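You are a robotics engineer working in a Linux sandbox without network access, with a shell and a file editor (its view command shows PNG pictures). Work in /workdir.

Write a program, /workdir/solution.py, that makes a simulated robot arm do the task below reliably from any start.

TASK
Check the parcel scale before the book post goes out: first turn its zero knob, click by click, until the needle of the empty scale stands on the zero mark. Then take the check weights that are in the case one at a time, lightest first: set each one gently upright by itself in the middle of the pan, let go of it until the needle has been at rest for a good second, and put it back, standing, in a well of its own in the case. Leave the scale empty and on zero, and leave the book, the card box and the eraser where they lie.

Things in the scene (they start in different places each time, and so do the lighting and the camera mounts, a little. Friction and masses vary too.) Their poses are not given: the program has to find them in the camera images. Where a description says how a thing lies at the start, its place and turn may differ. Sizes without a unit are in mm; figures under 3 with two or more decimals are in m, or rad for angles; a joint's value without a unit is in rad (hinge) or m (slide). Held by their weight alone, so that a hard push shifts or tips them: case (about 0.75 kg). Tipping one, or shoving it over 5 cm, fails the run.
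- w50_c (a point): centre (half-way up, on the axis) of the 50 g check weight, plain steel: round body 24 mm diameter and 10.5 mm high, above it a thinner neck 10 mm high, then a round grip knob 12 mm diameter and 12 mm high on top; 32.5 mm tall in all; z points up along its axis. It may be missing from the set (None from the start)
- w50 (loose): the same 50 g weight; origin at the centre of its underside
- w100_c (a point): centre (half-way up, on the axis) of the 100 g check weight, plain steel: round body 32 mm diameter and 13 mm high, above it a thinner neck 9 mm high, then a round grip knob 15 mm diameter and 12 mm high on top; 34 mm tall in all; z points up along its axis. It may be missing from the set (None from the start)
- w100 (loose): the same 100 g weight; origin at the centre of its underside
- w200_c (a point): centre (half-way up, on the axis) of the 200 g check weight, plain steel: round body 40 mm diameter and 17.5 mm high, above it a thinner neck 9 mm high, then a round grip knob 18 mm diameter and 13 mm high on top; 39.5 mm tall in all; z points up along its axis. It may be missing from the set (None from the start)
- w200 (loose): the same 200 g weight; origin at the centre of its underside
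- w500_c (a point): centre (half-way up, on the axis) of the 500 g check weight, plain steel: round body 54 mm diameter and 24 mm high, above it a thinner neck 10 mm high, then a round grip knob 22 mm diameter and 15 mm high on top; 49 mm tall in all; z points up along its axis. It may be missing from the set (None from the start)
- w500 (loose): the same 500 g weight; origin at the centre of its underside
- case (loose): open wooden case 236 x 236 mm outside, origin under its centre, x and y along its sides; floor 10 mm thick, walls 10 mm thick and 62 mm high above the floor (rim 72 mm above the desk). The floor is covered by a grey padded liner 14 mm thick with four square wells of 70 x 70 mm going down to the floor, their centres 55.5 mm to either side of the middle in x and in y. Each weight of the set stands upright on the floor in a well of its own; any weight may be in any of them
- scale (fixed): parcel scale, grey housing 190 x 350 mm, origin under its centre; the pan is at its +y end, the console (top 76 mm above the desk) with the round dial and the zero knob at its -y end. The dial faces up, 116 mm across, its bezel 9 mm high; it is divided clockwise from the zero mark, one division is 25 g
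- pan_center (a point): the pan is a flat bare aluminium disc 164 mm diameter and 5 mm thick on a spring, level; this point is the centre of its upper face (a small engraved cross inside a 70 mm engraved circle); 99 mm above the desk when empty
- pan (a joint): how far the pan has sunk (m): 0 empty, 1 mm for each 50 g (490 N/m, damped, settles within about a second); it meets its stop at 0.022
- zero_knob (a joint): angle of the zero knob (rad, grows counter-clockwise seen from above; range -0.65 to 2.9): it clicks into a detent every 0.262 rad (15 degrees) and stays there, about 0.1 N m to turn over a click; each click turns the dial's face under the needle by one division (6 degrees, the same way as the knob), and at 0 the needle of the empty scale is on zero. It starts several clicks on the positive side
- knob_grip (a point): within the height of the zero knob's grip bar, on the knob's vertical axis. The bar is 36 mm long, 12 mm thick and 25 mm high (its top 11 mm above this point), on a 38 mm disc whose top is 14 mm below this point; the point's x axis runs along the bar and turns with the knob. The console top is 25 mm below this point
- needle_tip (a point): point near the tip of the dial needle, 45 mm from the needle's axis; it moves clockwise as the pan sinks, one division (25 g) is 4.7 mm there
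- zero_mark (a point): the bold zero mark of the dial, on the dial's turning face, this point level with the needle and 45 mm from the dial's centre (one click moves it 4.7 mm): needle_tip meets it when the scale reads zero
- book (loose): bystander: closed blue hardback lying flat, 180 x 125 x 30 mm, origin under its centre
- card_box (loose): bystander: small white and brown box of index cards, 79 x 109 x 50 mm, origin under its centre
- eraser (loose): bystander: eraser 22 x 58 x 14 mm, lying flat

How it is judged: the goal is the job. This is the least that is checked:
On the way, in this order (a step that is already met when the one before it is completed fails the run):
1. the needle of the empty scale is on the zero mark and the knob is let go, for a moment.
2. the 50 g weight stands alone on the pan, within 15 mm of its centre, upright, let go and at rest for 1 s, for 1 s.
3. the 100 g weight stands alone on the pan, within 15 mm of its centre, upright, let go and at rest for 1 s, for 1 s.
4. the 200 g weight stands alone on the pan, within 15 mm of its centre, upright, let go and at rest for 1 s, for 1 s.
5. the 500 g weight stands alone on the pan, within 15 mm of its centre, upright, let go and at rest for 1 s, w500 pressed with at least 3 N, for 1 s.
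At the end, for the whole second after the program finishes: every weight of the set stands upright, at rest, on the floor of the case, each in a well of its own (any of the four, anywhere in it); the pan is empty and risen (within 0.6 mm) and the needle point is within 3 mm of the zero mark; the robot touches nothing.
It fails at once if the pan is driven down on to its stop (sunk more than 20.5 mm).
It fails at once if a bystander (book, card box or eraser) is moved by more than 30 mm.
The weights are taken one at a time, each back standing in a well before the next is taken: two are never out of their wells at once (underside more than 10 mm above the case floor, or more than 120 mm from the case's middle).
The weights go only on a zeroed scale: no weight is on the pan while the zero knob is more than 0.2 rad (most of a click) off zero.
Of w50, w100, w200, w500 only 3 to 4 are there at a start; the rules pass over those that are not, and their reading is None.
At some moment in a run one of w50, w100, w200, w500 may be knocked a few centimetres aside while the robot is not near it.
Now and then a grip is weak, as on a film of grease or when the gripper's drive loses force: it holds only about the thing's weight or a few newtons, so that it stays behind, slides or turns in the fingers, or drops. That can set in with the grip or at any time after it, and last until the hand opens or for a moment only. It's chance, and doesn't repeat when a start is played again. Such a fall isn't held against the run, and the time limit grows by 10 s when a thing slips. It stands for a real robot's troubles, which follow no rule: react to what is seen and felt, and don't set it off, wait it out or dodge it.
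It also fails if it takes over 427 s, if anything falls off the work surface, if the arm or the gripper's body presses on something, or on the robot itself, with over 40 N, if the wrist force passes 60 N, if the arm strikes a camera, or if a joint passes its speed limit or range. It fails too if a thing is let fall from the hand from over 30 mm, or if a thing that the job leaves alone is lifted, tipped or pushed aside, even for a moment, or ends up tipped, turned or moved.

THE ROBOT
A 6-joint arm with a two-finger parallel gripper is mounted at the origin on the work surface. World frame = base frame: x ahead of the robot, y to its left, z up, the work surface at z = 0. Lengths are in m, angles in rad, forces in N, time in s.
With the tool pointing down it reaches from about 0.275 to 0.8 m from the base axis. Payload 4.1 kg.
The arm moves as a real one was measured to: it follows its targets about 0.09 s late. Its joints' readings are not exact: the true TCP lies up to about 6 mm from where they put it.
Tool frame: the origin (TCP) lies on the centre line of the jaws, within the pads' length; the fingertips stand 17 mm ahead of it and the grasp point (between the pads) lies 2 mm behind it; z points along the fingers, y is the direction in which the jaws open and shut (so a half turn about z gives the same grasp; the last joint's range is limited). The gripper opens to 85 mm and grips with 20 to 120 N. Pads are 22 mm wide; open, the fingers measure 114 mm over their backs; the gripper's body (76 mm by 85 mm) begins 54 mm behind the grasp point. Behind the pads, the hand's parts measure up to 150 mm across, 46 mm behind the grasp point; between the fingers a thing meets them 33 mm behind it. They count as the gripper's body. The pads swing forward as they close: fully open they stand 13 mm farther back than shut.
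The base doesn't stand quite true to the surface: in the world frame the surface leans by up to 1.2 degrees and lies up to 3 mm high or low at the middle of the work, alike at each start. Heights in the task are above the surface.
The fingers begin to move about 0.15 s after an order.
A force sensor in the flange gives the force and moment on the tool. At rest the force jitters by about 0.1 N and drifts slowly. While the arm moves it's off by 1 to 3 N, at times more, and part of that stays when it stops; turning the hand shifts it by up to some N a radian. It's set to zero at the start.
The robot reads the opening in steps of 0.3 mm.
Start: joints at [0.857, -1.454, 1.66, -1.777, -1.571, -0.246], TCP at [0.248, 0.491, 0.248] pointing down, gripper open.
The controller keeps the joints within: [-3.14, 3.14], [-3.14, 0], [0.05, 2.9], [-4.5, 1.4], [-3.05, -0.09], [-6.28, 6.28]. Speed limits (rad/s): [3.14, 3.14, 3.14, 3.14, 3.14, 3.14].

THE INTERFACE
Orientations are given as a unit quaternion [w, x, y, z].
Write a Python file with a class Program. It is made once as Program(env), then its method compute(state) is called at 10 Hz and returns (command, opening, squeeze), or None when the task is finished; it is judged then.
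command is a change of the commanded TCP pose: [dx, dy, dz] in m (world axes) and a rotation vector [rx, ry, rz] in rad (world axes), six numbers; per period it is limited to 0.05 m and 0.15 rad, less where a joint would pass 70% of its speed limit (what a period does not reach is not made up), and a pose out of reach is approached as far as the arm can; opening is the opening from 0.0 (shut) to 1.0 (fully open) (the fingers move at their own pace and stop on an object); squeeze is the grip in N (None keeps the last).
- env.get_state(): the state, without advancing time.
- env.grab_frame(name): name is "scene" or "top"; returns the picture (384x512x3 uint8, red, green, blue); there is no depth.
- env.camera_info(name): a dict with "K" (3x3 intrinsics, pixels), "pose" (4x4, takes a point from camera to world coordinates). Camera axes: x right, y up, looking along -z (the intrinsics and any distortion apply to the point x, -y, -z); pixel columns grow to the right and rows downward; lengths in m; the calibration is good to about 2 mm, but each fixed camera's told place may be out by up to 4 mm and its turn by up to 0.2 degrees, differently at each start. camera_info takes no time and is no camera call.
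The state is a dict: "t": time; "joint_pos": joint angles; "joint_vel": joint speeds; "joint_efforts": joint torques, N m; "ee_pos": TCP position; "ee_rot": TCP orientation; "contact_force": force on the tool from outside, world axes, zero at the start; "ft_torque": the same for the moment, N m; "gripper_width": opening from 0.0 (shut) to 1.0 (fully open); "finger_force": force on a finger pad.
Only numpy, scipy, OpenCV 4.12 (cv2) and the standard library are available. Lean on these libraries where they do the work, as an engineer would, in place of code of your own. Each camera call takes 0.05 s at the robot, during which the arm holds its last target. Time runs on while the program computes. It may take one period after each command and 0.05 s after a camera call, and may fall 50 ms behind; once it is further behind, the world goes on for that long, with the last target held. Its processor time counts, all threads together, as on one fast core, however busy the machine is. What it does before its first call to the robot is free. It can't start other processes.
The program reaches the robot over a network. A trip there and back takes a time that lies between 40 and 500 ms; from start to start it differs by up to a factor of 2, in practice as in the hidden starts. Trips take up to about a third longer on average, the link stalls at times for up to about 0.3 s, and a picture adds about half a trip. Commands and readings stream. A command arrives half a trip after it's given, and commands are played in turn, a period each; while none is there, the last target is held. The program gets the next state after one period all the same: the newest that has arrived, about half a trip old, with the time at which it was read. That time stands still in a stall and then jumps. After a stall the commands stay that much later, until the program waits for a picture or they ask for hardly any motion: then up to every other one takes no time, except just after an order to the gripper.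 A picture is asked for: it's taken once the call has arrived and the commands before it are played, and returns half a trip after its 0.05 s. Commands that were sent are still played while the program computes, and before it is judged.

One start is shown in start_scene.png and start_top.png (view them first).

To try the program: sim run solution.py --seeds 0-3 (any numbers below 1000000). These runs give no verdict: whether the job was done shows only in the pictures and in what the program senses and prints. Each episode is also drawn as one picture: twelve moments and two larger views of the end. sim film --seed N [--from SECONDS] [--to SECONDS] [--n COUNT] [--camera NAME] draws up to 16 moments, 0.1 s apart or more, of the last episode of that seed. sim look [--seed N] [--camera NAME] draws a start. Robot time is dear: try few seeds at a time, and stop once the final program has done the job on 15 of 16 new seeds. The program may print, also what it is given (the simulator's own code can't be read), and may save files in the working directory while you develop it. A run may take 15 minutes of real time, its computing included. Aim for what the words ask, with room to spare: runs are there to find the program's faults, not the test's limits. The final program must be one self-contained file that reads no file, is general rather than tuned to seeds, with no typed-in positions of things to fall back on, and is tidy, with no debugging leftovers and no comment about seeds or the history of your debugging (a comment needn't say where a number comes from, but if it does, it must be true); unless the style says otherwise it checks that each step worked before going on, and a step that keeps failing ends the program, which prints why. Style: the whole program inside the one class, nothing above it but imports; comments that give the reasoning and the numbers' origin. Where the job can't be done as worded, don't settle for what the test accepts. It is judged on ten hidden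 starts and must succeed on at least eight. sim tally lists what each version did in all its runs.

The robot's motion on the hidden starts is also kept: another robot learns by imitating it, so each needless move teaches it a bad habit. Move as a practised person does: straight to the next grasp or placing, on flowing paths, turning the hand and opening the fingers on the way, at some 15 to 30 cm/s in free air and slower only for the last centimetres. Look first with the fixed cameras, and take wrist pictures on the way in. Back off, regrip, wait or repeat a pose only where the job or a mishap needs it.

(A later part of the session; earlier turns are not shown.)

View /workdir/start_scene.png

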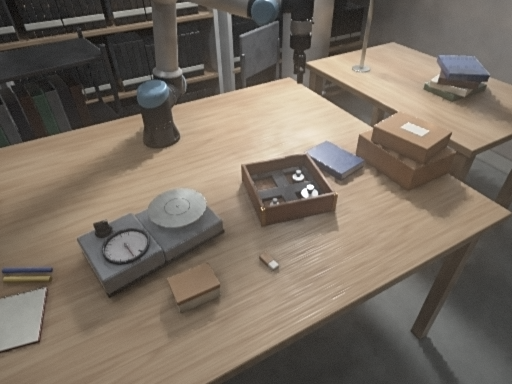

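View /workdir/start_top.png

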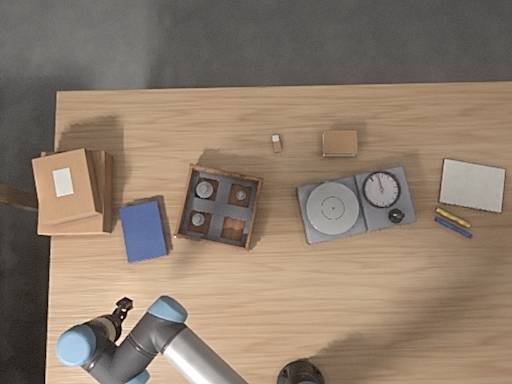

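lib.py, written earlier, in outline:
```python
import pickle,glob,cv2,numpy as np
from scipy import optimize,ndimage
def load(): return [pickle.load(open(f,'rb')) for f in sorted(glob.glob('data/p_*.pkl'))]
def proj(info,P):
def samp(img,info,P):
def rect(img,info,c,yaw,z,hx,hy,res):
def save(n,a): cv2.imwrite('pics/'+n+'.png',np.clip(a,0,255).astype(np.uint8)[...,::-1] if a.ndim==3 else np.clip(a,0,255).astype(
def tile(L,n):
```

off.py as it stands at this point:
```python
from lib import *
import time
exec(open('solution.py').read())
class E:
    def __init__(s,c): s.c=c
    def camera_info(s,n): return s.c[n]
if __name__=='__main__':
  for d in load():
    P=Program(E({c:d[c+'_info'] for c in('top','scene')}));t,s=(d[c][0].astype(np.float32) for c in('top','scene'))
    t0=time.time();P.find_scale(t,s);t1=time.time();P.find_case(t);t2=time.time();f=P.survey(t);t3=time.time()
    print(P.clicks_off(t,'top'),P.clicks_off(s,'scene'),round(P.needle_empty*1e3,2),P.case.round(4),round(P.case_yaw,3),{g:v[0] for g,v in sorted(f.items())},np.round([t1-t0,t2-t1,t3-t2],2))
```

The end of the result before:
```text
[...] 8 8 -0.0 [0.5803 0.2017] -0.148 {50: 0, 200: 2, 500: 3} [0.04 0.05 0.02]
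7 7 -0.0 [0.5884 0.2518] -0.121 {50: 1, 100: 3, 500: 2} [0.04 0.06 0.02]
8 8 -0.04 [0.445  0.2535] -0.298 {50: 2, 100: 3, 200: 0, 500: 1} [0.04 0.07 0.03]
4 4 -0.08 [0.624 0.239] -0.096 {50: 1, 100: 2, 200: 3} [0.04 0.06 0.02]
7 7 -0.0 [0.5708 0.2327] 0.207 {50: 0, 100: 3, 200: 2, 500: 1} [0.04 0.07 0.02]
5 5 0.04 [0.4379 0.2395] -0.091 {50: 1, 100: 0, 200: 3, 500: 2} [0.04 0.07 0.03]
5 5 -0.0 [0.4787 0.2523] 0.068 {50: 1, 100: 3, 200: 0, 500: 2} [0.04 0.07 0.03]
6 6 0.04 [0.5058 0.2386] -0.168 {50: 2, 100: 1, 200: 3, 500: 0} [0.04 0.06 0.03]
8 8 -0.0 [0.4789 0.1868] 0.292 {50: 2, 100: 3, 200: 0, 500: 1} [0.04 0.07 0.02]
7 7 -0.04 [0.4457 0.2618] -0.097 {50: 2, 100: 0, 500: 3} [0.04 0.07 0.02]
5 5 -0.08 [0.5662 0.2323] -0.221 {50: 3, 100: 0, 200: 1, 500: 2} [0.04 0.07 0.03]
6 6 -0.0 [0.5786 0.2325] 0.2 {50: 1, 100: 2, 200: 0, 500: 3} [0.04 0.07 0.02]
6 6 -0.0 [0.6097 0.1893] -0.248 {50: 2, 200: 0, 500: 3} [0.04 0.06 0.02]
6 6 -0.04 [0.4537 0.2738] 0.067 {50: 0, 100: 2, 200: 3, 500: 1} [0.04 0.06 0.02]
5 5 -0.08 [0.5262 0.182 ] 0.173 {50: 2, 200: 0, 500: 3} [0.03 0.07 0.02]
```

```bash
cd /workdir; cat solution.py devtail.py > dev.py; sim run dev.py --seeds 0-2
```

```text
seed 0: ran (71.17 s, 0.22 s of it while the program computed)
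  peaks (forces smoothed over 0.04 s; joint_speed as a share of its limit): {'wrist_N': 30.56, 'joint_speed': 0.28}
  printed:
    data/r_377231.pkl
      clicks 7 bias [-2.8 -6.5] t 10.6583
      t=11.6 {50: (1, [3.4, -1.1]), 100: (0, [4.1, 2.0]), 200: (3, [-0.7, 5.7]), 500: (2, [4.1, -4.9])} head -13
    The 50 g weight reads 52 g.
      rise 0.0018749999999999878
      t=23.0 {100: (0, [4.2, 2.0]), 200: (3, [-0.8, 5.7]), 500: (2, [4.1, -4.9])} head -33
    The 100 g weight reads 104 g.
      rise 0.0018749999999999878
      t=37.1 {50: (1, [-1.7, -1.8]), 200: (3, [-0.7, 5.7]), 500: (2, [4.1, -4.8])} head -33
    The 200 g weight reads 210 g.
      rise 0.0018749999999999878
      t=51.1 {50: (1, [-23.4, 4.6]), 100: (0, [-1.6, -3.0]), 500: (2, [4.0, -4.9])} head -28
    The 500 g weight reads 502 g.
      rise 0.0018749999999999878
      t=64.9 {50: (1, [-27.0, 5.3]), 100: (0, [-2.0, -3.4]), 200: (3, [-1.2, -3.4])} head -33
    500 g: it slipped from the fingers.
      t=69.1 {50: (1, [-27.2, 5.2]), 100: (0, [-2.1, -3.5]), 200: (3, [-1.4, -3.4])} head -36
    Stopped: lost
seed 1: ran (73.62 s, 0.26 s of it while the program computed)
  peaks (forces smoothed over 0.04 s; joint_speed as a share of its limit): {'wrist_N': 14.49, 'joint_speed': 0.34}
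  printed:
    data/r_361906.pkl
      clicks 8 bias [  4.1 -13.7] t 10.4
      t=11.3 {50: (3, [1.6, 4.3]), 100: (1, [1.3, 2.2]), 200: (2, [3.3, -2.3]), 500: (0, [2.6, 1.7])} head 10
    The 50 g weight reads 54 g.
      rise 0.004666666666666652
      t=23.0 {100: (1, [1.4, 2.3]), 200: (2, [3.4, -2.4]), 500: (0, [2.7, 1.7])} head 35
    The 100 g weight reads 106 g.
      rise 0.004666666666666652
      t=36.5 {50: (3, [1.9, -2.0]), 200: (2, [3.3, -2.3]), 500: (0, [2.6, 1.7])} head 35
    The 200 g weight reads 215 g.
      rise 0.004666666666666652
      t=50.5 {50: (3, [2.1, -1.8]), 100: (1, [0.5, -1.3]), 500: (0, [2.7, 1.8])} head 40
    The 500 g weight reads 523 g.
      rise 0.004666666666666652
      t=65.0 {50: (3, [0.8, -1.0]), 100: (1, [-0.1, -0.7]), 200: (2, [-13.3, 16.2])} head 40
      t=71.6 {50: (3, [0.9, -1.4]), 100: (1, [0.1, -0.6]), 200: (2, [-13.2, 16.3]), 500: (0, [1.3, -1.3])} head 40
    Done {500: (0, array([0.50526101, 0.30999102])), 100: (1, array([0.49503698, 0.19999417])), 200: (2, array([0.38015116, 0.33661228])), 50: (3, array([0.38521449, 0.20825049]))} 0 4.166666666666666e-05
seed 2: ran (70.59 s, 0.21 s of it while the program computed)
  peaks (forces smoothed over 0.04 s; joint_speed as a share of its limit): {'wrist_N': 46.13, 'joint_speed': 0.29}
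  printed:
    data/r_371542.pkl
      clicks 4 bias [-5.4 -4.7] t 9.2833
      t=10.2 {50: (2, [-3.1, 1.0]), 100: (1, [6.0, 0.8]), 200: (0, [-2.1, 0.4]), 500: (3, [-2.9, 2.7])} head -11
    The 50 g weight reads 52 g.
      rise 0.002416666666666678
      t=21.9 {100: (1, [6.0, 0.8]), 200: (0, [-1.9, 0.5]), 500: (3, [-2.8, 2.5])} head -56
    The 100 g weight reads 104 g.
      rise 0.002416666666666678
      t=36.1 {50: (2, [-3.3, -3.0]), 200: (0, [-1.8, 0.6]), 500: (3, [-3.0, 2.5])} head -51
    The 200 g weight reads 204 g.
      rise 0.002416666666666678
      t=49.3 {50: (2, [-3.4, -3.1]), 100: (1, [0.2, -1.1]), 500: (3, [-2.8, 2.7])} head -61
    The 500 g weight reads 502 g.
      rise 0.002416666666666678
      t=63.0 {50: (2, [-3.4, -3.1]), 100: (1, [0.1, -1.0]), 200: (0, [-2.5, -1.3])} head -56
      t=68.6 {50: (2, [-3.8, -1.7]), 100: (1, [-1.1, -0.1]), 200: (0, [-3.3, -1.1]), 500: (3, [-9.3, 12.5])} head -61
    Done {200: (0, array([0.65754906, 0.2363983 ])), 100: (1, array([0.63051863, 0.13028815])), 50: (2, array([0.54994823, 0.26502081])), 500: (3, array([0.51523668, 0.1721471 ]))} 0 0.0
seed 0 drawn, picture: /workdir/pics/film_30_0.png
seed 1 drawn, picture: /workdir/pics/film_30_1.png
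seed 2 drawn, picture: /workdir/pics/film_30_2.png
3 run
```

View /workdir/pics/film_30_0.png

```bash
cd /workdir; cat > lg.py <<'E'
from lib import *
import sys
d=pickle.load(open('data/r_%s.pkl'%sys.argv[1],'rb'));a,b=map(float,sys.argv[2:4])
for st,p,h,g,n in d['log']:
    if a<=st['t']<=b: print('%.2f'%st['t'],'cmd',(p*1e3).round(1),'%.0f'%np.degrees(h),'ee',(st['ee_pos']*1e3).round(1),'F',st['contact_force'].round(1),'M',st['ft_torque'].round(2),'w %.1f/%.0f ff %.1f'%(st['gripper_width']*85,g*1e3,st['finger_force']),n.split('/',1)[-1])
E
cat > cs.py <<'E'
from off import *
import sys
rows=[]
for n in sys.argv[1:]:
    d=pickle.load(open('data/r_%s.pkl'%n,'rb'));P=Program(E(d['cams']));T=[r[1] for r in d['rec'] if r[0]=='top']
    P.find_case(T[0].astype(np.float32))
    L=[rect(t,d['cams']['top'],P.case,P.case_yaw,.024,.12,.12,.001) for t in T[1:]][-6:];rows+=L+[L[0]*0]*(6-len(L))
save('a',tile(rows,6))
E
python3 cs.py 377231 361906 371542; python3 lg.py 377231 64 69; echo; python3 lg.py 371542 62.5 68; echo;python3 lg.py 361906 4.5 11.5
```

View /workdir/pics/a.png

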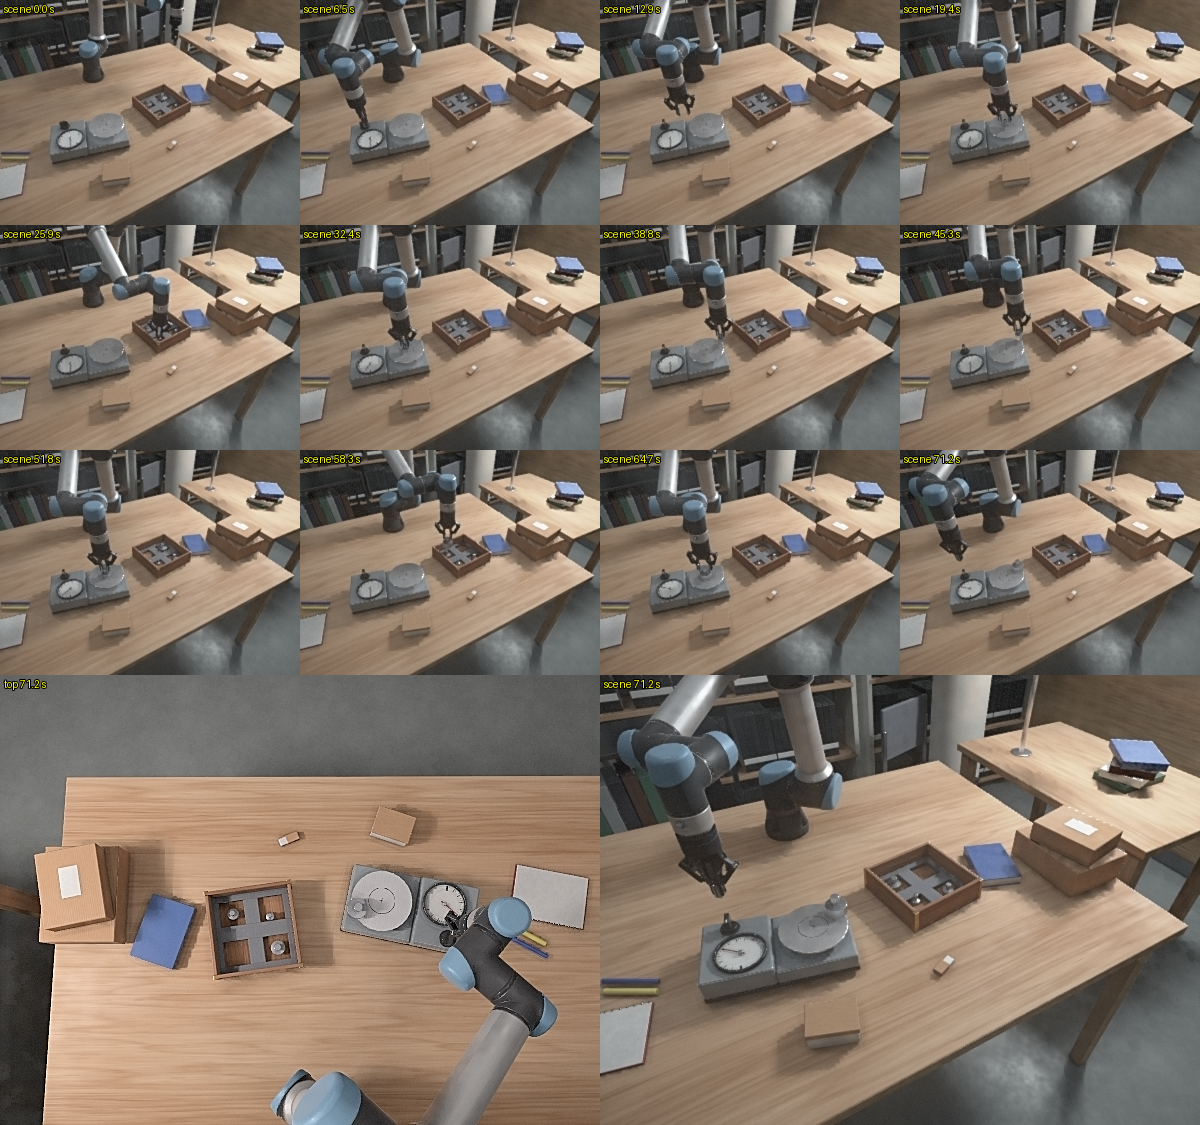

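```text
65.02 cmd [ 596.4 -113.3  143.8] -33 ee [ 596.4 -113.3  143.8] F [ 5.2 -8.3  0.3] M [-0.3  -0.19 -0.09] w 44.1/0 ff 0.0 grip/close
65.12 cmd [ 596.4 -113.3  143.8] -33 ee [ 596.4 -113.3  143.8] F [ 5.4 -8.3  0.2] M [-0.3  -0.19 -0.1 ] w 44.1/0 ff 0.0 grip/close
65.22 cmd [ 596.4 -113.3  143.8] -33 ee [ 596.4 -113.3  143.8] F [ 5.4 -8.4  0.1] M [-0.3  -0.19 -0.09] w 44.1/0 ff 0.0 grip/close
65.32 cmd [ 596.4 -113.3  143.8] -33 ee [ 596.4 -113.3  143.8] F [ 5.5 -8.3  0.2] M [-0.3  -0.19 -0.09] w 44.1/0 ff 0.0 grip/close
65.42 cmd [ 596.4 -113.3  143.8] -33 ee [ 596.4 -113.3  143.8] F [ 5.5 -8.4  0.2] M [-0.3  -0.2  -0.09] w 42.5/0 ff 0.0 grip/close
65.52 cmd [ 596.4 -113.3  143.8] -33 ee [ 596.4 -113.3  143.8] F [ 5.4 -8.2  0.4] M [-0.3  -0.18 -0.08] w 28.2/0 ff 0.0 grip/close
65.57 cmd [ 596.4 -113.3  147.7] -33 ee [ 596.4 -113.3  143.8] F [ 4.4 -9.3  2. ] M [-0.45 -0.01 -0.1 ] w 21.1/0 ff 14.7 put_back/travel
65.57 cmd [ 596.4 -113.3  158.6] -33 ee [ 596.4 -113.3  143.8] F [ 4.4 -9.3  2. ] M [-0.45 -0.01 -0.1 ] w 21.1/0 ff 14.7 put_back/travel
65.82 cmd [ 593.5 -104.8  164.9] -33 ee [ 596.4 -113.3  143.8] F [ 5.2 -8.6  0.1] M [-0.33 -0.16 -0.09] w 20.8/0 ff 22.0 put_back/travel
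65.91 cmd [587.8 -87.9 168.7] -33 ee [ 596.4 -113.3  143.8] F [ 5.1 -8.6  0.2] M [-0.33 -0.16 -0.09] w 20.8/0 ff 22.0 put_back/travel
66.02 cmd [579.7 -63.7 171.5] -34 ee [ 596.4 -113.3  143.8] F [ 5.3 -8.6  0.6] M [-0.33 -0.16 -0.1 ] w 20.8/0 ff 22.0 put_back/travel
66.12 cmd [570.9 -37.7 173.3] -34 ee [ 596.3 -113.3  144.8] F [ 5.9 -8.8 -1.5] M [-0.38 -0.36 -0.1 ] w 20.8/0 ff 22.0 put_back/travel
66.22 cmd [562.1 -11.6 174.3] -34 ee [ 596.1 -113.2  149.8] F [ 4.5 -8.2 -5.9] M [-0.29 -0.21 -0.09] w 20.8/0 ff 21.6 put_back/travel
66.32 cmd [553.3  14.4 174.6] -35 ee [ 595.5 -111.   158.7] F [ 5.2 -9.3 -4.5] M [-0.54 -0.33 -0.09] w 20.8/0 ff 21.6 put_back/travel
66.42 cmd [544.4  40.5 174.5] -35 ee [ 592.2 -101.2  164.8] F [ 5.9 -9.6 -5. ] M [-0.54 -0.32 -0.09] w 20.8/0 ff 21.6 put_back/travel
66.52 cmd [535.6  66.6 173.8] -35 ee [586.2 -83.2 168.6] F [ 5.4 -9.6 -5.2] M [-0.5  -0.3  -0.09] w 20.8/0 ff 21.6 put_back/travel
66.62 cmd [526.8  92.6 172.7] -36 ee [578.3 -59.2 171.4] F [ 6.  -8.3 -1.6] M [-0.33 -0.21 -0.09] w 19.8/0 ff 19.0 put_back/travel
66.72 cmd [526.8  92.2 176.3] -36 ee [569.7 -33.4 173.4] F [ 5.7 -8.8  0.3] M [-0.29 -0.18 -0.1 ] w 3.9/0 ff 0.0 travel
66.82 cmd [526.3  86.3 185.5] -36 ee [560.9  -7.3 174.3] F [ 5.  -8.1  0.2] M [-0.31 -0.18 -0.09] w 0.0/0 ff 0.0 travel
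66.92 cmd [525.1  70.2 194.2] -36 ee [552.1  18.8 174.6] F [ 5.  -7.2  0.5] M [-0.28 -0.19 -0.09] w 0.0/0 ff 0.0 travel
67.02 cmd [523.1  45.7 200.1] -36 ee [543.3  44.8 174.4] F [ 5.1 -8.9  0.1] M [-0.3  -0.18 -0.09] w 0.0/0 ff 0.0 travel
67.11 cmd [521.   19.1 203.4] -36 ee [535.2  68.7 173.7] F [ 5.8 -8.3 -0.5] M [-0.29 -0.19 -0.09] w 0.0/0 ff 0.0 travel
67.21 cmd [518.9  -7.7 205.1] -36 ee [528.1  89.  173.7] F [ 4.1 -5.7 -0.2] M [ 0.05 -0.05 -0.09] w 0.0/0 ff 0.0 travel
67.32 cmd [516.8 -34.5 205.8] -36 ee [526.6  90.6 178.4] F [ 4.5 -7.9 -0.6] M [-0.2  -0.16 -0.09] w 0.0/0 ff 0.0 travel
67.42 cmd [514.7 -61.3 205.9] -36 ee [526.1  82.6 186.8] F [ 5.3 -7.3 -0. ] M [-0.16 -0.19 -0.09] w 0.0/0 ff 0.0 travel
67.51 cmd [512.6 -88.1 205.6] -36 ee [525.   67.1 194.3] F [ 4.9 -7.6 -1.1] M [-0.17 -0.19 -0.09] w 0.0/0 ff 0.0 travel
67.62 cmd [ 510.5 -114.9  205. ] -36 ee [523.1  41.1 200.4] F [ 5.  -8.1  0. ] M [-0.25 -0.19 -0.08] w 0.0/0 ff 0.0 travel
67.71 cmd [ 508.4 -141.7  204.1] -36 ee [521.2  17.  203.4] F [ 4.1 -8.2  0.7] M [-0.28 -0.17 -0.09] w 0.0/0 ff 0.0 travel
67.82 cmd [ 506.3 -168.5  203.1] -36 ee [518.9 -12.  205.2] F [ 5.3 -8.2 -0.4] M [-0.28 -0.18 -0.08] w 0.0/0 ff 0.0 travel
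67.92 cmd [ 504.2 -195.3  202.1] -36 ee [516.8 -38.8 205.8] F [ 4.4 -8.   0.3] M [-0.28 -0.16 -0.09] w 0.0/0 ff 0.0 travel
68.02 cmd [ 502.1 -222.1  201.2] -36 ee [514.7 -65.6 205.9] F [ 4.8 -8.2  0.1] M [-0.29 -0.17 -0.08] w 0.0/0 ff 0.0 travel
68.12 cmd [ 500.1 -247.3  200.5] -36 ee [512.6 -92.4 205.5] F [ 4.4 -8.7 -0.1] M [-0.3  -0.18 -0.1 ] w 0.0/0 ff 0.0 travel
68.21 cmd [ 498.6 -265.7  200.1] -36 ee [ 510.6 -116.9  204.9] F [ 4.  -8.2  0.7] M [-0.3  -0.17 -0.09] w 0.0/0 ff 0.0 travel
68.32 cmd [ 497.8 -276.7  200. ] -36 ee [ 508.4 -145.9  204. ] F [ 3.8 -8.7 -0.2] M [-0.29 -0.17 -0.09] w 0.0/0 ff 0.0 travel
68.42 cmd [ 497.5 -280.4  200. ] -36 ee [ 506.2 -172.7  203. ] F [ 5.7 -8.2 -0.5] M [-0.3  -0.18 -0.09] w 0.0/0 ff 0.0 travel
68.51 cmd [ 497.5 -280.4  200. ] -36 ee [ 504.3 -197.3  202.1] F [ 5.2 -8.1  1.1] M [-0.29 -0.16 -0.09] w 0.0/0 ff 0.0 

63.10 cmd [ 572.6 -110.4  142. ] -56 ee [ 572.6 -110.4  142. ] F [-2.6  0.1  0.3] M [-0.01 -0.02 -0.01] w 44.1/0 ff 0.0 grip/close
63.19 cmd [ 572.6 -110.4  142. ] -56 ee [ 572.6 -110.4  142. ] F [-2.9  0.2  0.2] M [-0.01 -0.03 -0.02] w 44.1/0 ff 0.0 grip/close
63.30 cmd [ 572.6 -110.4  142. ] -56 ee [ 572.6 -110.4  142. ] F [-2.8  0.1 -0.1] M [-0.01 -0.02 -0.02] w 44.1/0 ff 0.0 grip/close
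63.40 cmd [ 572.6 -110.4  142. ] -56 ee [ 572.6 -110.4  142. ] F [-2.7 -0.1 -0.2] M [-0.01 -0.03 -0.02] w 44.1/0 ff 0.0 grip/close
63.49 cmd [ 572.6 -110.4  142. ] -56 ee [ 572.6 -110.4  142. ] F [-2.8  0.2 -0.1] M [-0.01 -0.03 -0.02] w 40.6/0 ff 0.0 grip/close
63.59 cmd [ 572.6 -110.4  142. ] -56 ee [ 572.6 -110.4  142. ] F [-2.6 -0.1  0.5] M [-0.02 -0.03 -0.02] w 26.0/0 ff 0.0 grip/close
63.69 cmd [ 572.6 -110.4  145.8] -56 ee [ 572.6 -110.4  142. ] F [-2.9 -0.4  0.6] M [-0.03  0.01 -0.01] w 20.8/0 ff 22.2 put_back/travel
63.80 cmd [ 572.6 -110.4  156.9] -56 ee [ 572.6 -110.4  142. ] F [-3.   0.   0.4] M [-0.02  0.   -0.01] w 20.8/0 ff 22.2 put_back/travel
63.90 cmd [ 571.5 -104.9  164.9] -56 ee [ 572.6 -110.4  142. ] F [-2.8 -0.1 -0. ] M [-0.03  0.   -0.02] w 20.8/0 ff 22.2 put_back/travel
63.99 cmd [568.4 -89.5 169.5] -56 ee [ 572.6 -110.4  142. ] F [-2.8 -0.1  0.2] M [-0.03  0.   -0.02] w 20.8/0 ff 22.2 put_back/travel
64.09 cmd [563.7 -66.2 172.8] -57 ee [ 572.5 -110.4  142.4] F [-2.  -0.8 -1.3] M [-0.1  -0.23 -0.02] w 20.8/0 ff 22.1 put_back/travel
64.20 cmd [558.3 -39.5 174.4] -57 ee [ 572.3 -110.3  146.6] F [-2.9 -0.1 -5.7] M [-0.01 -0.11 -0.02] w 20.8/0 ff 21.8 put_back/travel
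64.30 cmd [552.9 -12.7 174.6] -58 ee [ 572.2 -109.4  155.9] F [-1.3 -1.  -5.1] M [-0.25 -0.14 -0.02] w 20.8/0 ff 21.8 put_back/travel
64.39 cmd [547.5  14.  173.6] -58 ee [ 571.2 -104.2  163.3] F [-2.  -3.  -4.5] M [-0.43 -0.18 -0.01] w 20.8/0 ff 21.8 put_back/travel
64.49 cmd [542.1  40.7 171.6] -59 ee [568.3 -89.8 168.4] F [-2.1 -2.3 -5. ] M [-0.37 -0.15 -0.01] w 20.8/0 ff 21.8 put_back/travel
64.59 cmd [536.8  67.3 168.1] -59 ee [564.  -67.8 171.8] F [-2.3 -1.4 -4.6] M [-0.19 -0.1  -0.02] w 20.8/0 ff 21.8 put_back/travel
64.69 cmd [531.5  93.5 163.1] -60 ee [558.8 -41.7 173.6] F [-2.3 -0.1 -4.5] M [-0.04 -0.06 -0.02] w 20.8/0 ff 21.8 put_back/travel
64.79 cmd [526.3 119.2 155.4] -60 ee [553.4 -15.  174. ] F [-2.   0.3 -4.6] M [-0.01 -0.06 -0.01] w 20.8/0 ff 21.8 put_back/travel
64.90 cmd [521.7 141.8 143.7] -61 ee [547.6  14.  173.1] F [-2.6 -0.3 -4.5] M [-0.01 -0.06 -0.01] w 20.8/0 ff 21.8 put_back/travel
65.00 cmd [519.4 153.6 129.3] -61 ee [542.2  40.6 171. ] F [-2.9 -0.3 -4.7] M [-0.01 -0.05 -0.02] w 20.8/0 ff 21.8 put_back/travel
65.09 cmd [519.1 155.  111.3] -61 ee [537.3  64.9 167.9] F [-2.5 -0.4 -4.8] M [ 0.   -0.05 -0.01] w 20.8/0 ff 21.8 put_back/travel
65.20 cmd [519.1 155.   92.4] -61 ee [531.6  93.4 162.3] F [-3.9 -0.1 -4.9] M [ 0.01 -0.05 -0.02] w 20.8/0 ff 21.8 put_back/travel
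65.30 cmd [519.1 155.   81. ] -61 ee [526.6 118.6 154.4] F [-2.6  0.5 -4.3] M [ 0.09 -0.04 -0.02] w 20.8/0 ff 21.8 put_back/travel
65.39 cmd [519.1 155.   76.4] -61 ee [522.5 138.6 144.1] F [-3.9  1.1 -4.3] M [ 0.42  0.07 -0.02] w 20.8/0 ff 21.8 put_back/travel
65.50 cmd [519.1 155.   73. ] -61 ee [519.7 151.9 128.5] F [-3.6  1.6 -5. ] M [ 0.39  0.04 -0.01] w 20.8/0 ff 21.8 put_back/travel
65.60 cmd [519.1 155.   69.6] -61 ee [519.1 154.7 110.9] F [-2.9  0.2 -5.1] M [ 0.07 -0.03 -0.02] w 20.8/0 ff 21.8 put_back/travel
65.70 cmd [519.1 155.   66.2] -61 ee [518.7 155.   93.2] F [-3.2 -0.1 -6.4] M [-0.01 -0.01 -0.02] w 20.8/0 ff 21.8 put_back/travel
65.79 cmd [519.1 155.   62.8] -61 ee [518.6 154.9  82.3] F [-3.   0.4 -6. ] M [-0.01 -0.04 -0.02] w 20.8/0 ff 21.8 put_back/travel
65.90 cmd [519.1 155.   60.3] -61 ee [518.7 154.9  76.3] F [-2.4 -0.6 -5.3] M [-0.01 -0.07 -0.01] w 20.8/0 ff 21.8 put_back/travel
66.00 cmd [519.1 155.   60.3] -61 ee [518.8 154.9  72.6] F [-2.  -0.4 -5.6] M [-0.01 -0.06 -0.01] w 20.8/0 ff 21.8 put_back/hold
66.10 cmd [519.1 155.   60.3] -61 ee [518.8 154.9  69.2] F [-2.4  0.4 -5.1] M [-0.01 -0.05 -0.02] w 20.8/44 ff 21.8 put_back/let_go/hold
66.19 cmd [519.1 155.   60.3] -61 ee [518.8 155.   66.1] F [-2.3 -0.  -4.9] M [-0.01 -0.06 -0.02] w 20.8/44 ff 21.8 put_back/let_go/hold
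66.30 cmd [519.1 155.   60.3] -61 ee [518.8 154.9  62.5] F [-2.3  0.1 -4.8] M [-0.   -0.05 -0.02] w 20.8/44 ff 21.8 put_back/let_go/hold
66.40 cmd [519.1 155.   60.3] -61 ee [519.  154.9  60.7] F [-6.  -0.8  9.7] M [-0.09  0.78 -0.01] w 20.8/44 ff 23.0 put_back/let_go/hold
66.49 cmd [519.1 155.   64.2] -61 ee [519.3 155.   60.7] F [-6.3 -0.9  8.7] M [-0.11  0.79 -0.01] w 20.8/44 ff 22.9 travel
66.60 cmd [519.1 155.   75.9] -61 ee [519.2 155.   60.6] F [-2.7  0.1  0.1] M [-0.01 -0.01 -0.01] w 24.3/44 ff 0.0 travel
66.70 cmd [519.1 154.8  95.4] -61 ee [519.1 155.   60.3] F [-3.1 -0.1  0.2] M [-0.01 -0.02 -0.01] w 38.9/44 ff 0.0 travel
66.80 cmd [520.4 149.4 121.3] -61 ee [519.1 155.   60.3] F [-2.8 -0.1  0.4] M [-0.01 -0.03 -0.02] w 44.1/44 ff 0.0 travel
66.89 cmd [523.6 134.9 144.4] -61 ee [519.  155.   60.7] F [-3.  -0.2 -0.7] M [-0.   -0.03 -0.02] w 44.1/44 ff 0.0 travel
67.00 cmd [528.5 113.3 160.8] -61 ee [518.9 154.9  65.3] F [-2.9  0.1 -1.3] M [-0.01 -0.02 -0.02] w 44.1/44 ff 0.0 travel
67.10 cmd [534.2  88.3 171.1] -61 ee [518.9 154.9  77. ] F [-2.1  0.4 -1.7] M [-0.   -0.03 -0.02] w 44.1/44 ff 0.0 travel
67.19 cmd [540.1  62.  177.2] -61 ee [519.2 154.1  94.3] F [-3.2  0.8 -1.6] M [ 0.08 -0.   -0.02] w 44.1/44 ff 0.0 travel
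67.29 cmd [546.1  35.3 180.5] -61 ee [520.8 148.8 118.6] F [-2.5  1.  -0.1] M [ 0.16  0.   -0.02] w 44.1/44 ff 0.0 travel
67.39 cmd [552.2   8.3 182. ] -61 ee [524.  135.4 141.5] F [-3.4  1.4  0.5] M [ 0.14 -0.01 -0.02] w 44.1/44 ff 0.0 travel
67.49 cmd [558.3 -18.7 182.2] -61 ee [528.7 114.9 158.7] F [-3.7  1.1  0.4] M [ 0.07 -0.01 -0.02] w 44.1/44 ff 0.0 travel
67.60 cmd [564.4 -45.6 181.7] -61 ee [534.6  88.4 170.5] F [-2.4  0.2  0. ] M [ 0.02 -0.03 -0.02] w 44.1/44 ff 0.0 travel
67.70 cmd [570.3 -71.5 180.8] -61 ee [540.5  62.2 176.8] F [-2.1  0.2 -0.1] M [ 0.   -0.02 -0.03] w 44.1/44 ff 0.0 travel
67.80 cmd [574.6 -90.5 180.2] -61 ee [546.5  35.5 180.3] F [-2.8 -0.2 -0.5] M [-0.01 -0.03 -0.03] w 44.1/44 ff 0.0 travel
67.89 cmd [ 577.1 -101.9  180. ] -61 ee [552.   10.9 181.8] F [-2.   0.7  0.3] M [-0.01 -0.03 -0.02] w 44.1/44 ff 0.0 travel
67.99 cmd [ 578.  -105.8  180. ] -61 ee [558.1 -16.1 182.2] F [-3.4  0.1  0.4] M [-0.01 -0.02 -0.02] w 44.1/44 ff 0.0 travel

4.50 cmd [ 546.1 -301.   128.3] 130 ee [ 528.2 -252.7  200.2] F [2.1 4.6 1.6] M [-0.02 -0.02 -0.05] w 36.0/36 ff 0.0 travel
4.60 cmd [ 546.1 -301.   124.8] 130 ee [ 536.7 -275.3  188.1] F [2.8 3.4 1.6] M [-0.1  -0.04 -0.05] w 36.0/36 ff 0.0 travel
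4.71 cmd [ 546.1 -301.   121.4] 130 ee [ 543.3 -293.3  169.7] F [ 3.   2.2 -0.1] M [-0.19 -0.08 -0.06] w 36.0/36 ff 0.0 travel
4.81 cmd [ 546.1 -301.   118. ] 130 ee [ 545.6 -299.9  150.8] F [ 2.1  4.  -0.1] M [-0.1  -0.05 -0.06] w 36.0/36 ff 0.0 travel
4.90 cmd [ 546.1 -301.   114.6] 130 ee [ 545.9 -300.8  137.3] F [ 1.4  4.8 -0.8] M [ 0.   -0.01 -0.06] w 36.0/36 ff 0.0 travel
5.00 cmd [ 546.1 -301.   111.7] 130 ee [ 546.  -300.9  129.2] F [ 1.3  4.1 -0.2] M [ 0.01 -0.01 -0.05] w 36.0/36 ff 0.0 travel
5.10 cmd [ 546.1 -301.   110. ] 130 ee [ 546.1 -300.9  125.1] F [ 1.9  5.3 -0.2] M [ 0.02 -0.01 -0.06] w 36.0/36 ff 0.0 travel
5.20 cmd [ 546.1 -301.   110. ] 130 ee [ 546.1 -301.   121.7] F [1.8 5.  0.3] M [ 0.01 -0.01 -0.06] w 36.0/28 ff 0.0 grip_bar
5.30 cmd [ 546.1 -301.   110. ] 130 ee [ 546.1 -301.   118.3] F [1.7 4.5 0.3] M [ 0.01 -0.01 -0.07] w 36.0/27 ff 0.0 grip_bar
5.40 cmd [ 546.1 -301.   110. ] 130 ee [ 546.1 -301.   114.9] F [1.7 4.3 0.3] M [ 0.02 -0.01 -0.06] w 36.0/26 ff 0.0 grip_bar
5.50 cmd [ 546.1 -301.   110. ] 130 ee [ 546.1 -300.9  112.1] F [1.7 4.3 0.1] M [ 0.01 -0.   -0.06] w 36.0/25 ff 0.0 grip_bar
5.60 cmd [ 546.1 -301.   110. ] 130 ee [ 546.1 -300.9  110.3] F [ 1.3  4.9 -0.1] M [ 0.01 -0.01 -0.05] w 36.0/24 ff 0.0 grip_bar
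5.70 cmd [ 546.1 -301.   110. ] 130 ee [ 546.1 -300.9  110. ] F [1.6 4.6 0. ] M [ 0.01 -0.01 -0.05] w 33.7/23 ff 0.0 grip_bar
5.80 cmd [ 546.1 -301.   110. ] 130 ee [ 546.1 -300.9  110. ] F [1.5 4.7 0.3] M [ 0.01 -0.01 -0.05] w 27.3/22 ff 0.0 grip_bar
5.90 cmd [ 546.1 -301.   110. ] 130 ee [ 546.1 -301.   110. ] F [1.5 4.7 0.4] M [ 0.01 -0.01 -0.05] w 26.3/21 ff 0.0 grip_bar
6.00 cmd [ 546.1 -301.   110. ] 130 ee [ 546.1 -301.   110. ] F [1.  4.4 0.3] M [ 0.01 -0.01 -0.05] w 25.3/20 ff 0.0 grip_bar
6.10 cmd [ 546.1 -301.   110. ] 130 ee [ 546.1 -300.9  110. ] F [1.2 4.7 0.6] M [ 0.01 -0.01 -0.05] w 24.3/19 ff 0.0 grip_bar
6.21 cmd [ 546.1 -301.   110. ] 130 ee [ 546.1 -300.9  110. ] F [1.5 4.6 0.5] M [ 0.   -0.01 -0.05] w 23.0/18 ff 0.0 grip_bar
6.30 cmd [ 544.1 -302.7  110. ] 130 ee [ 546.  -301.1  110. ] F [-2.3  2.4  1.8] M [-0.53  0.97 -0.09] w 22.1/18 ff 2.0 grip_bar/glide
6.39 cmd [ 542.  -304.4  110. ] 130 ee [ 545.9 -301.2  110. ] F [-5.   1.3  3.3] M [-1.01  1.6  -0.12] w 21.4/18 ff 3.7 grip_bar/glide
6.51 cmd [ 542.  -304.4  110. ] 130 ee [ 545.5 -301.7  110.1] F [-6.7 -1.   2.7] M [-1.44  2.16 -0.09] w 20.1/0 ff 4.9 grip_bar/close
6.60 cmd [ 542.  -304.4  110. ] 130 ee [ 545.4 -301.9  110.1] F [-10.1  -2.3   4.7] M [-1.8   3.17 -0.13] w 19.5/0 ff 6.9 grip_bar/close
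6.70 cmd [ 542.  -304.4  110. ] 130 ee [ 544.9 -302.3  110.2] F [-11.2  -2.2   5. ] M [-1.69  3.25 -0.14] w 18.2/0 ff 6.9 grip_bar/close
6.81 cmd [ 542.  -304.4  110. ] 130 ee [ 543.9 -303.   110.1] F [ 2.4  5.4 -0.1] M [ 0.04 -0.04 -0.07] w 17.8/0 ff 0.0 grip_bar/close
6.91 cmd [ 542.  -304.4  110. ] 130 ee [ 542.3 -304.1  110. ] F [ 1.6  4.6 -0. ] M [-0.01  0.02 -0.06] w 17.8/0 ff 0.0 grip_bar/close
7.01 cmd [ 542.  -304.4  110. ] 130 ee [ 542.  -304.4  110. ] F [2.3 4.6 0.1] M [ 0.01 -0.01 -0.07] w 14.6/0 ff 0.0 grip_bar/close
7.10 cmd [ 541.8 -304.6  110. ] 128 ee [ 541.9 -304.5  110.1] F [-1.1  4.4  2.8] M [ 0.01  0.73 -0.04] w 11.4/0 ff 25.6 turn_knob
7.21 cmd [ 541.8 -304.6  110. ] 127 ee [ 541.9 -304.5  110.1] F [-0.5  4.1  1.8] M [-0.03  0.57 -0.04] w 11.4/0 ff 25.4 turn_knob
7.30 cmd [ 541.8 -304.6  110. ] 125 ee [ 541.9 -304.5  110.1] F [-0.2  4.1  1. ] M [-0.04  0.48 -0.04] w 11.4/0 ff 25.3 turn_knob
7.40 cmd [ 541.8 -304.6  110. ] 123 ee [ 541.9 -304.5  110.1] F [-0.7  4.4  2.4] M [-0.02  0.66 -0.04] w 11.4/0 ff 25.6 turn_knob
7.50 cmd [ 541.8 -304.6  110. ] 121 ee [ 541.9 -304.5  110.1] F [1.  4.6 0.5] M [0.02 0.14 0.  ] w 11.4/0 ff 25.2 turn_knob
7.59 cmd [ 542.5 -304.1  110. ] 118 ee [ 541.9 -304.5  110.1] F [3.8 5.9 0.1] M [ 0.46 -0.57  0.07] w 11.4/0 ff 25.3 turn_knob
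7.71 cmd [ 543.5 -303.2  110. ] 115 ee [ 542.1 -304.3  110.1] F [6.  7.3 1. ] M [ 0.83 -1.1   0.07] w 11.4/0 ff 25.5 turn_knob
7.81 cmd [ 544.5 -302.7  110. ] 112 ee [ 542.4 -304.1  110.1] F [8.5 8.2 0. ] M [ 1.08 -1.88  0.09] w 11.4/0 ff 25.5 turn_knob
7.90 cmd [ 545.5 -302.2  110. ] 109 ee [ 542.6 -303.9  110.1] F [12.1  8.6 -1.7] M [ 1.33 -2.82  0.1 ] w 11.4/0 ff 25.2 turn_knob
8.01 cmd [ 546.5 -301.8  110. ] 105 ee [ 543.  -303.6  110.1] F [15.2  9.3 -3.4] M [ 1.46 -3.68  0.1 ] w 11.4/0 ff 25.1 turn_knob
8.11 cmd [ 547.5 -301.5  110. ] 100 ee [ 543.6 -303.2  110.1] F [13.4  7.5 -2.3] M [ 1.12 -3.18  0.05] w 11.4/0 ff 25.1 turn_knob
8.20 cmd [ 548.5 -301.4  110. ] 96 ee [ 544.3 -302.8  110.1] F [10.7  5.5 -2.4] M [ 0.46 -2.47  0.03] w 11.4/0 ff 25.1 turn_knob
8.31 cmd [ 549.5 -301.4  110. ] 91 ee [ 545.  -302.5  110.1] F [4.9 3.1 0.4] M [ 0.09 -1.04  0.39] w 11.4/0 ff 28.4 turn_knob
8.41 cmd [ 550.5 -301.5  110. ] 86 ee [ 545.9 -302.1  110.1] F [ 5.8  2.6 -1.3] M [-0.01 -1.31  0.08] w 11.4/0 ff 25.4 turn_knob
8.50 cmd [ 551.5 -301.6  110. ] 82 ee [ 546.8 -301.8  110.1] F [ 5.5  1.7 -0.4] M [-0.14 -1.17  0.01] w 11.4/0 ff 25.4 turn_knob
8.60 cmd [ 552.5 -301.8  110. ] 77 ee [ 547.8 -301.6  110.1] F [ 4.6  2.  -1.1] M [-0.21 -1.19  0.02] w 11.4/0 ff 25.4 turn_knob
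8.70 cmd [ 553.5 -302.1  110. ] 73 ee [ 548.6 -301.5  110.2] F [1.2 1.1 1.5] M [-0.02 -0.13  0.51] w 11.4/0 ff 30.9 turn_knob
8.80 cmd [ 554.5 -302.4  110. ] 68 ee [ 549.8 -301.4  110.1] F [ 5.9  1.1 -2.1] M [-0.03 -1.58  0.05] w 11.4/0 ff 25.3 turn_knob
8.90 cmd [ 555.5 -302.9  110. ] 63 ee [ 550.9 -301.4  110.1] F [ 6.3  0.5 -2.7] M [-0.08 -1.78  0.  ] w 11.4/0 ff 25.3 turn_knob
9.00 cmd [ 556.5 -303.4  110. ] 59 ee [ 551.8 -301.5  110.2] F [2.8 1.1 0.9] M [ 0.23 -0.76  0.42] w 11.4/0 ff 28.5 turn_knob
9.11 cmd [ 557.5 -304.   110. ] 54 ee [ 553.  -301.7  110.2] F [ 6.3 -0.5 -2.6] M [-0.06 -1.94  0.08] w 11.4/0 ff 25.5 turn_knob
9.21 cmd [ 558.5 -304.6  110. ] 50 ee [ 554.  -302.   110.2] F [ 6.1  0.2 -1.5] M [-0.03 -1.95  0.03] w 11.4/0 ff 25.6 turn_knob
9.30 cmd [ 559.5 -305.3  110. ] 45 ee [ 554.9 -302.3  110.2] F [3.7 1.7 0.4] M [ 0.31 -1.21  0.31] w 11.4/0 ff 26.8 turn_knob
9.40 cmd [ 560.4 -306.1  110. ] 41 ee [ 555.9 -302.7  110.2] F [ 5.1 -0.4 -2.8] M [-0.14 -1.9   0.07] w 11.4/0 ff 25.6 turn_knob
9.51 cmd [ 561.1 -307.   110. ] 36 ee [ 557.  -303.3  110.2] F [ 3.3  0.1 -0. ] M [-0.   -1.49  0.02] w 11.4/0 ff 25.8 turn_knob
9.60 cmd [ 561.7 -307.8  110. ] 31 ee [ 557.8 -303.9  110.2] F [1.2 1.5 1.2] M [ 0.33 -0.89  0.14] w 11.4/0 ff 25.9 turn_knob
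9.70 cmd [ 562.2 -308.8  110. ] 27 ee [ 558.6 -304.5  110.2] F [ 1.6 -0.2 -1. ] M [ 0.01 -0.96  0.15] w 11.4/0 ff 25.6 turn_knob
9.80 cmd [ 562.6 -309.7  110. ] 22 ee [ 559.6 -305.2  110.2] F [-3.   0.3  3.1] M [ 0.2  -0.11 -0.02] w 11.4/0 ff 25.9 turn_knob
9.91 cmd [ 562.9 -310.6  110. ] 18 ee [ 560.4 -306.1  110.1] F [-5.3  1.3  2.9] M [ 0.41  0.47 -0.04] w 11.4/0 ff 25.9 turn_knob
10.01 cmd [ 563.  -311.3  110. ] 15 ee [ 560.9 -306.8  110.1] F [-8.1  3.5  6. ] M [1.19 1.4  0.47] w 11.4/0 ff 29.6 turn_knob
10.11 cmd [ 563.2 -311.8  110. ] 12 ee [ 561.6 -307.9  110.1] F [-5.1  0.9  2. ] M [ 0.23  0.33 -0.03] w 11.4/0 ff 25.5 turn_knob
10.20 cmd [ 563.3 -312.3  110. ] 11 ee [ 562.  -308.7  110.2] F [-4.9  0.5  2.1] M [ 0.14  0.36 -0.08] w 11.4/0 ff 25.7 turn_knob
10.30 cmd [ 563.3 -312.4  110. ] 10 ee [ 562.4 -309.5  110.1] F [-6.7  2.3  4.3] M [0.87 0.85 0.31] w 11.4/0 ff 26.8 turn_knob
10.40 cmd [ 563.3 -312.4  110. ] 10 ee [ 562.8 -310.5  110.2] F [-6.2  0.4  2.9] M [ 0.05  0.53 -0.03] w 11.4/36 ff 25.8 let_go/hold
10.50 cmd [ 563.3 -312.4  110. ] 10 ee [ 563.  -311.3  110.2] F [-4.8  0.8  1.1] M [ 0.08  0.16 -0.03] w 11.4/36 ff 25.5 let_go/hold
10.60 cmd [ 563.3 -312.4  110. ] 10 ee [ 563.1 -311.9  110.2] F [-5.1  0.5  2.1] M [ 0.03  0.28 -0.08] w 11.4/36 ff 25.6 let_go/hold
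10.71 cmd [ 563.3 -312.4  110. ] 10 ee [ 563.2 -312.3  110.2] F [-6.1  0.5  2.9] M [ 0.07  0.35 -0.07] w 11.4/36 ff 25.7 let_go/hold
10.81 cmd [ 563.3 -312.4  114. ] 10 ee [ 563.2 -312.4  110.2] F [-6.3  0.3  2.5] M [0.08 0.3  0.01] w 11.4/34 ff 25.6 pick/travel
```

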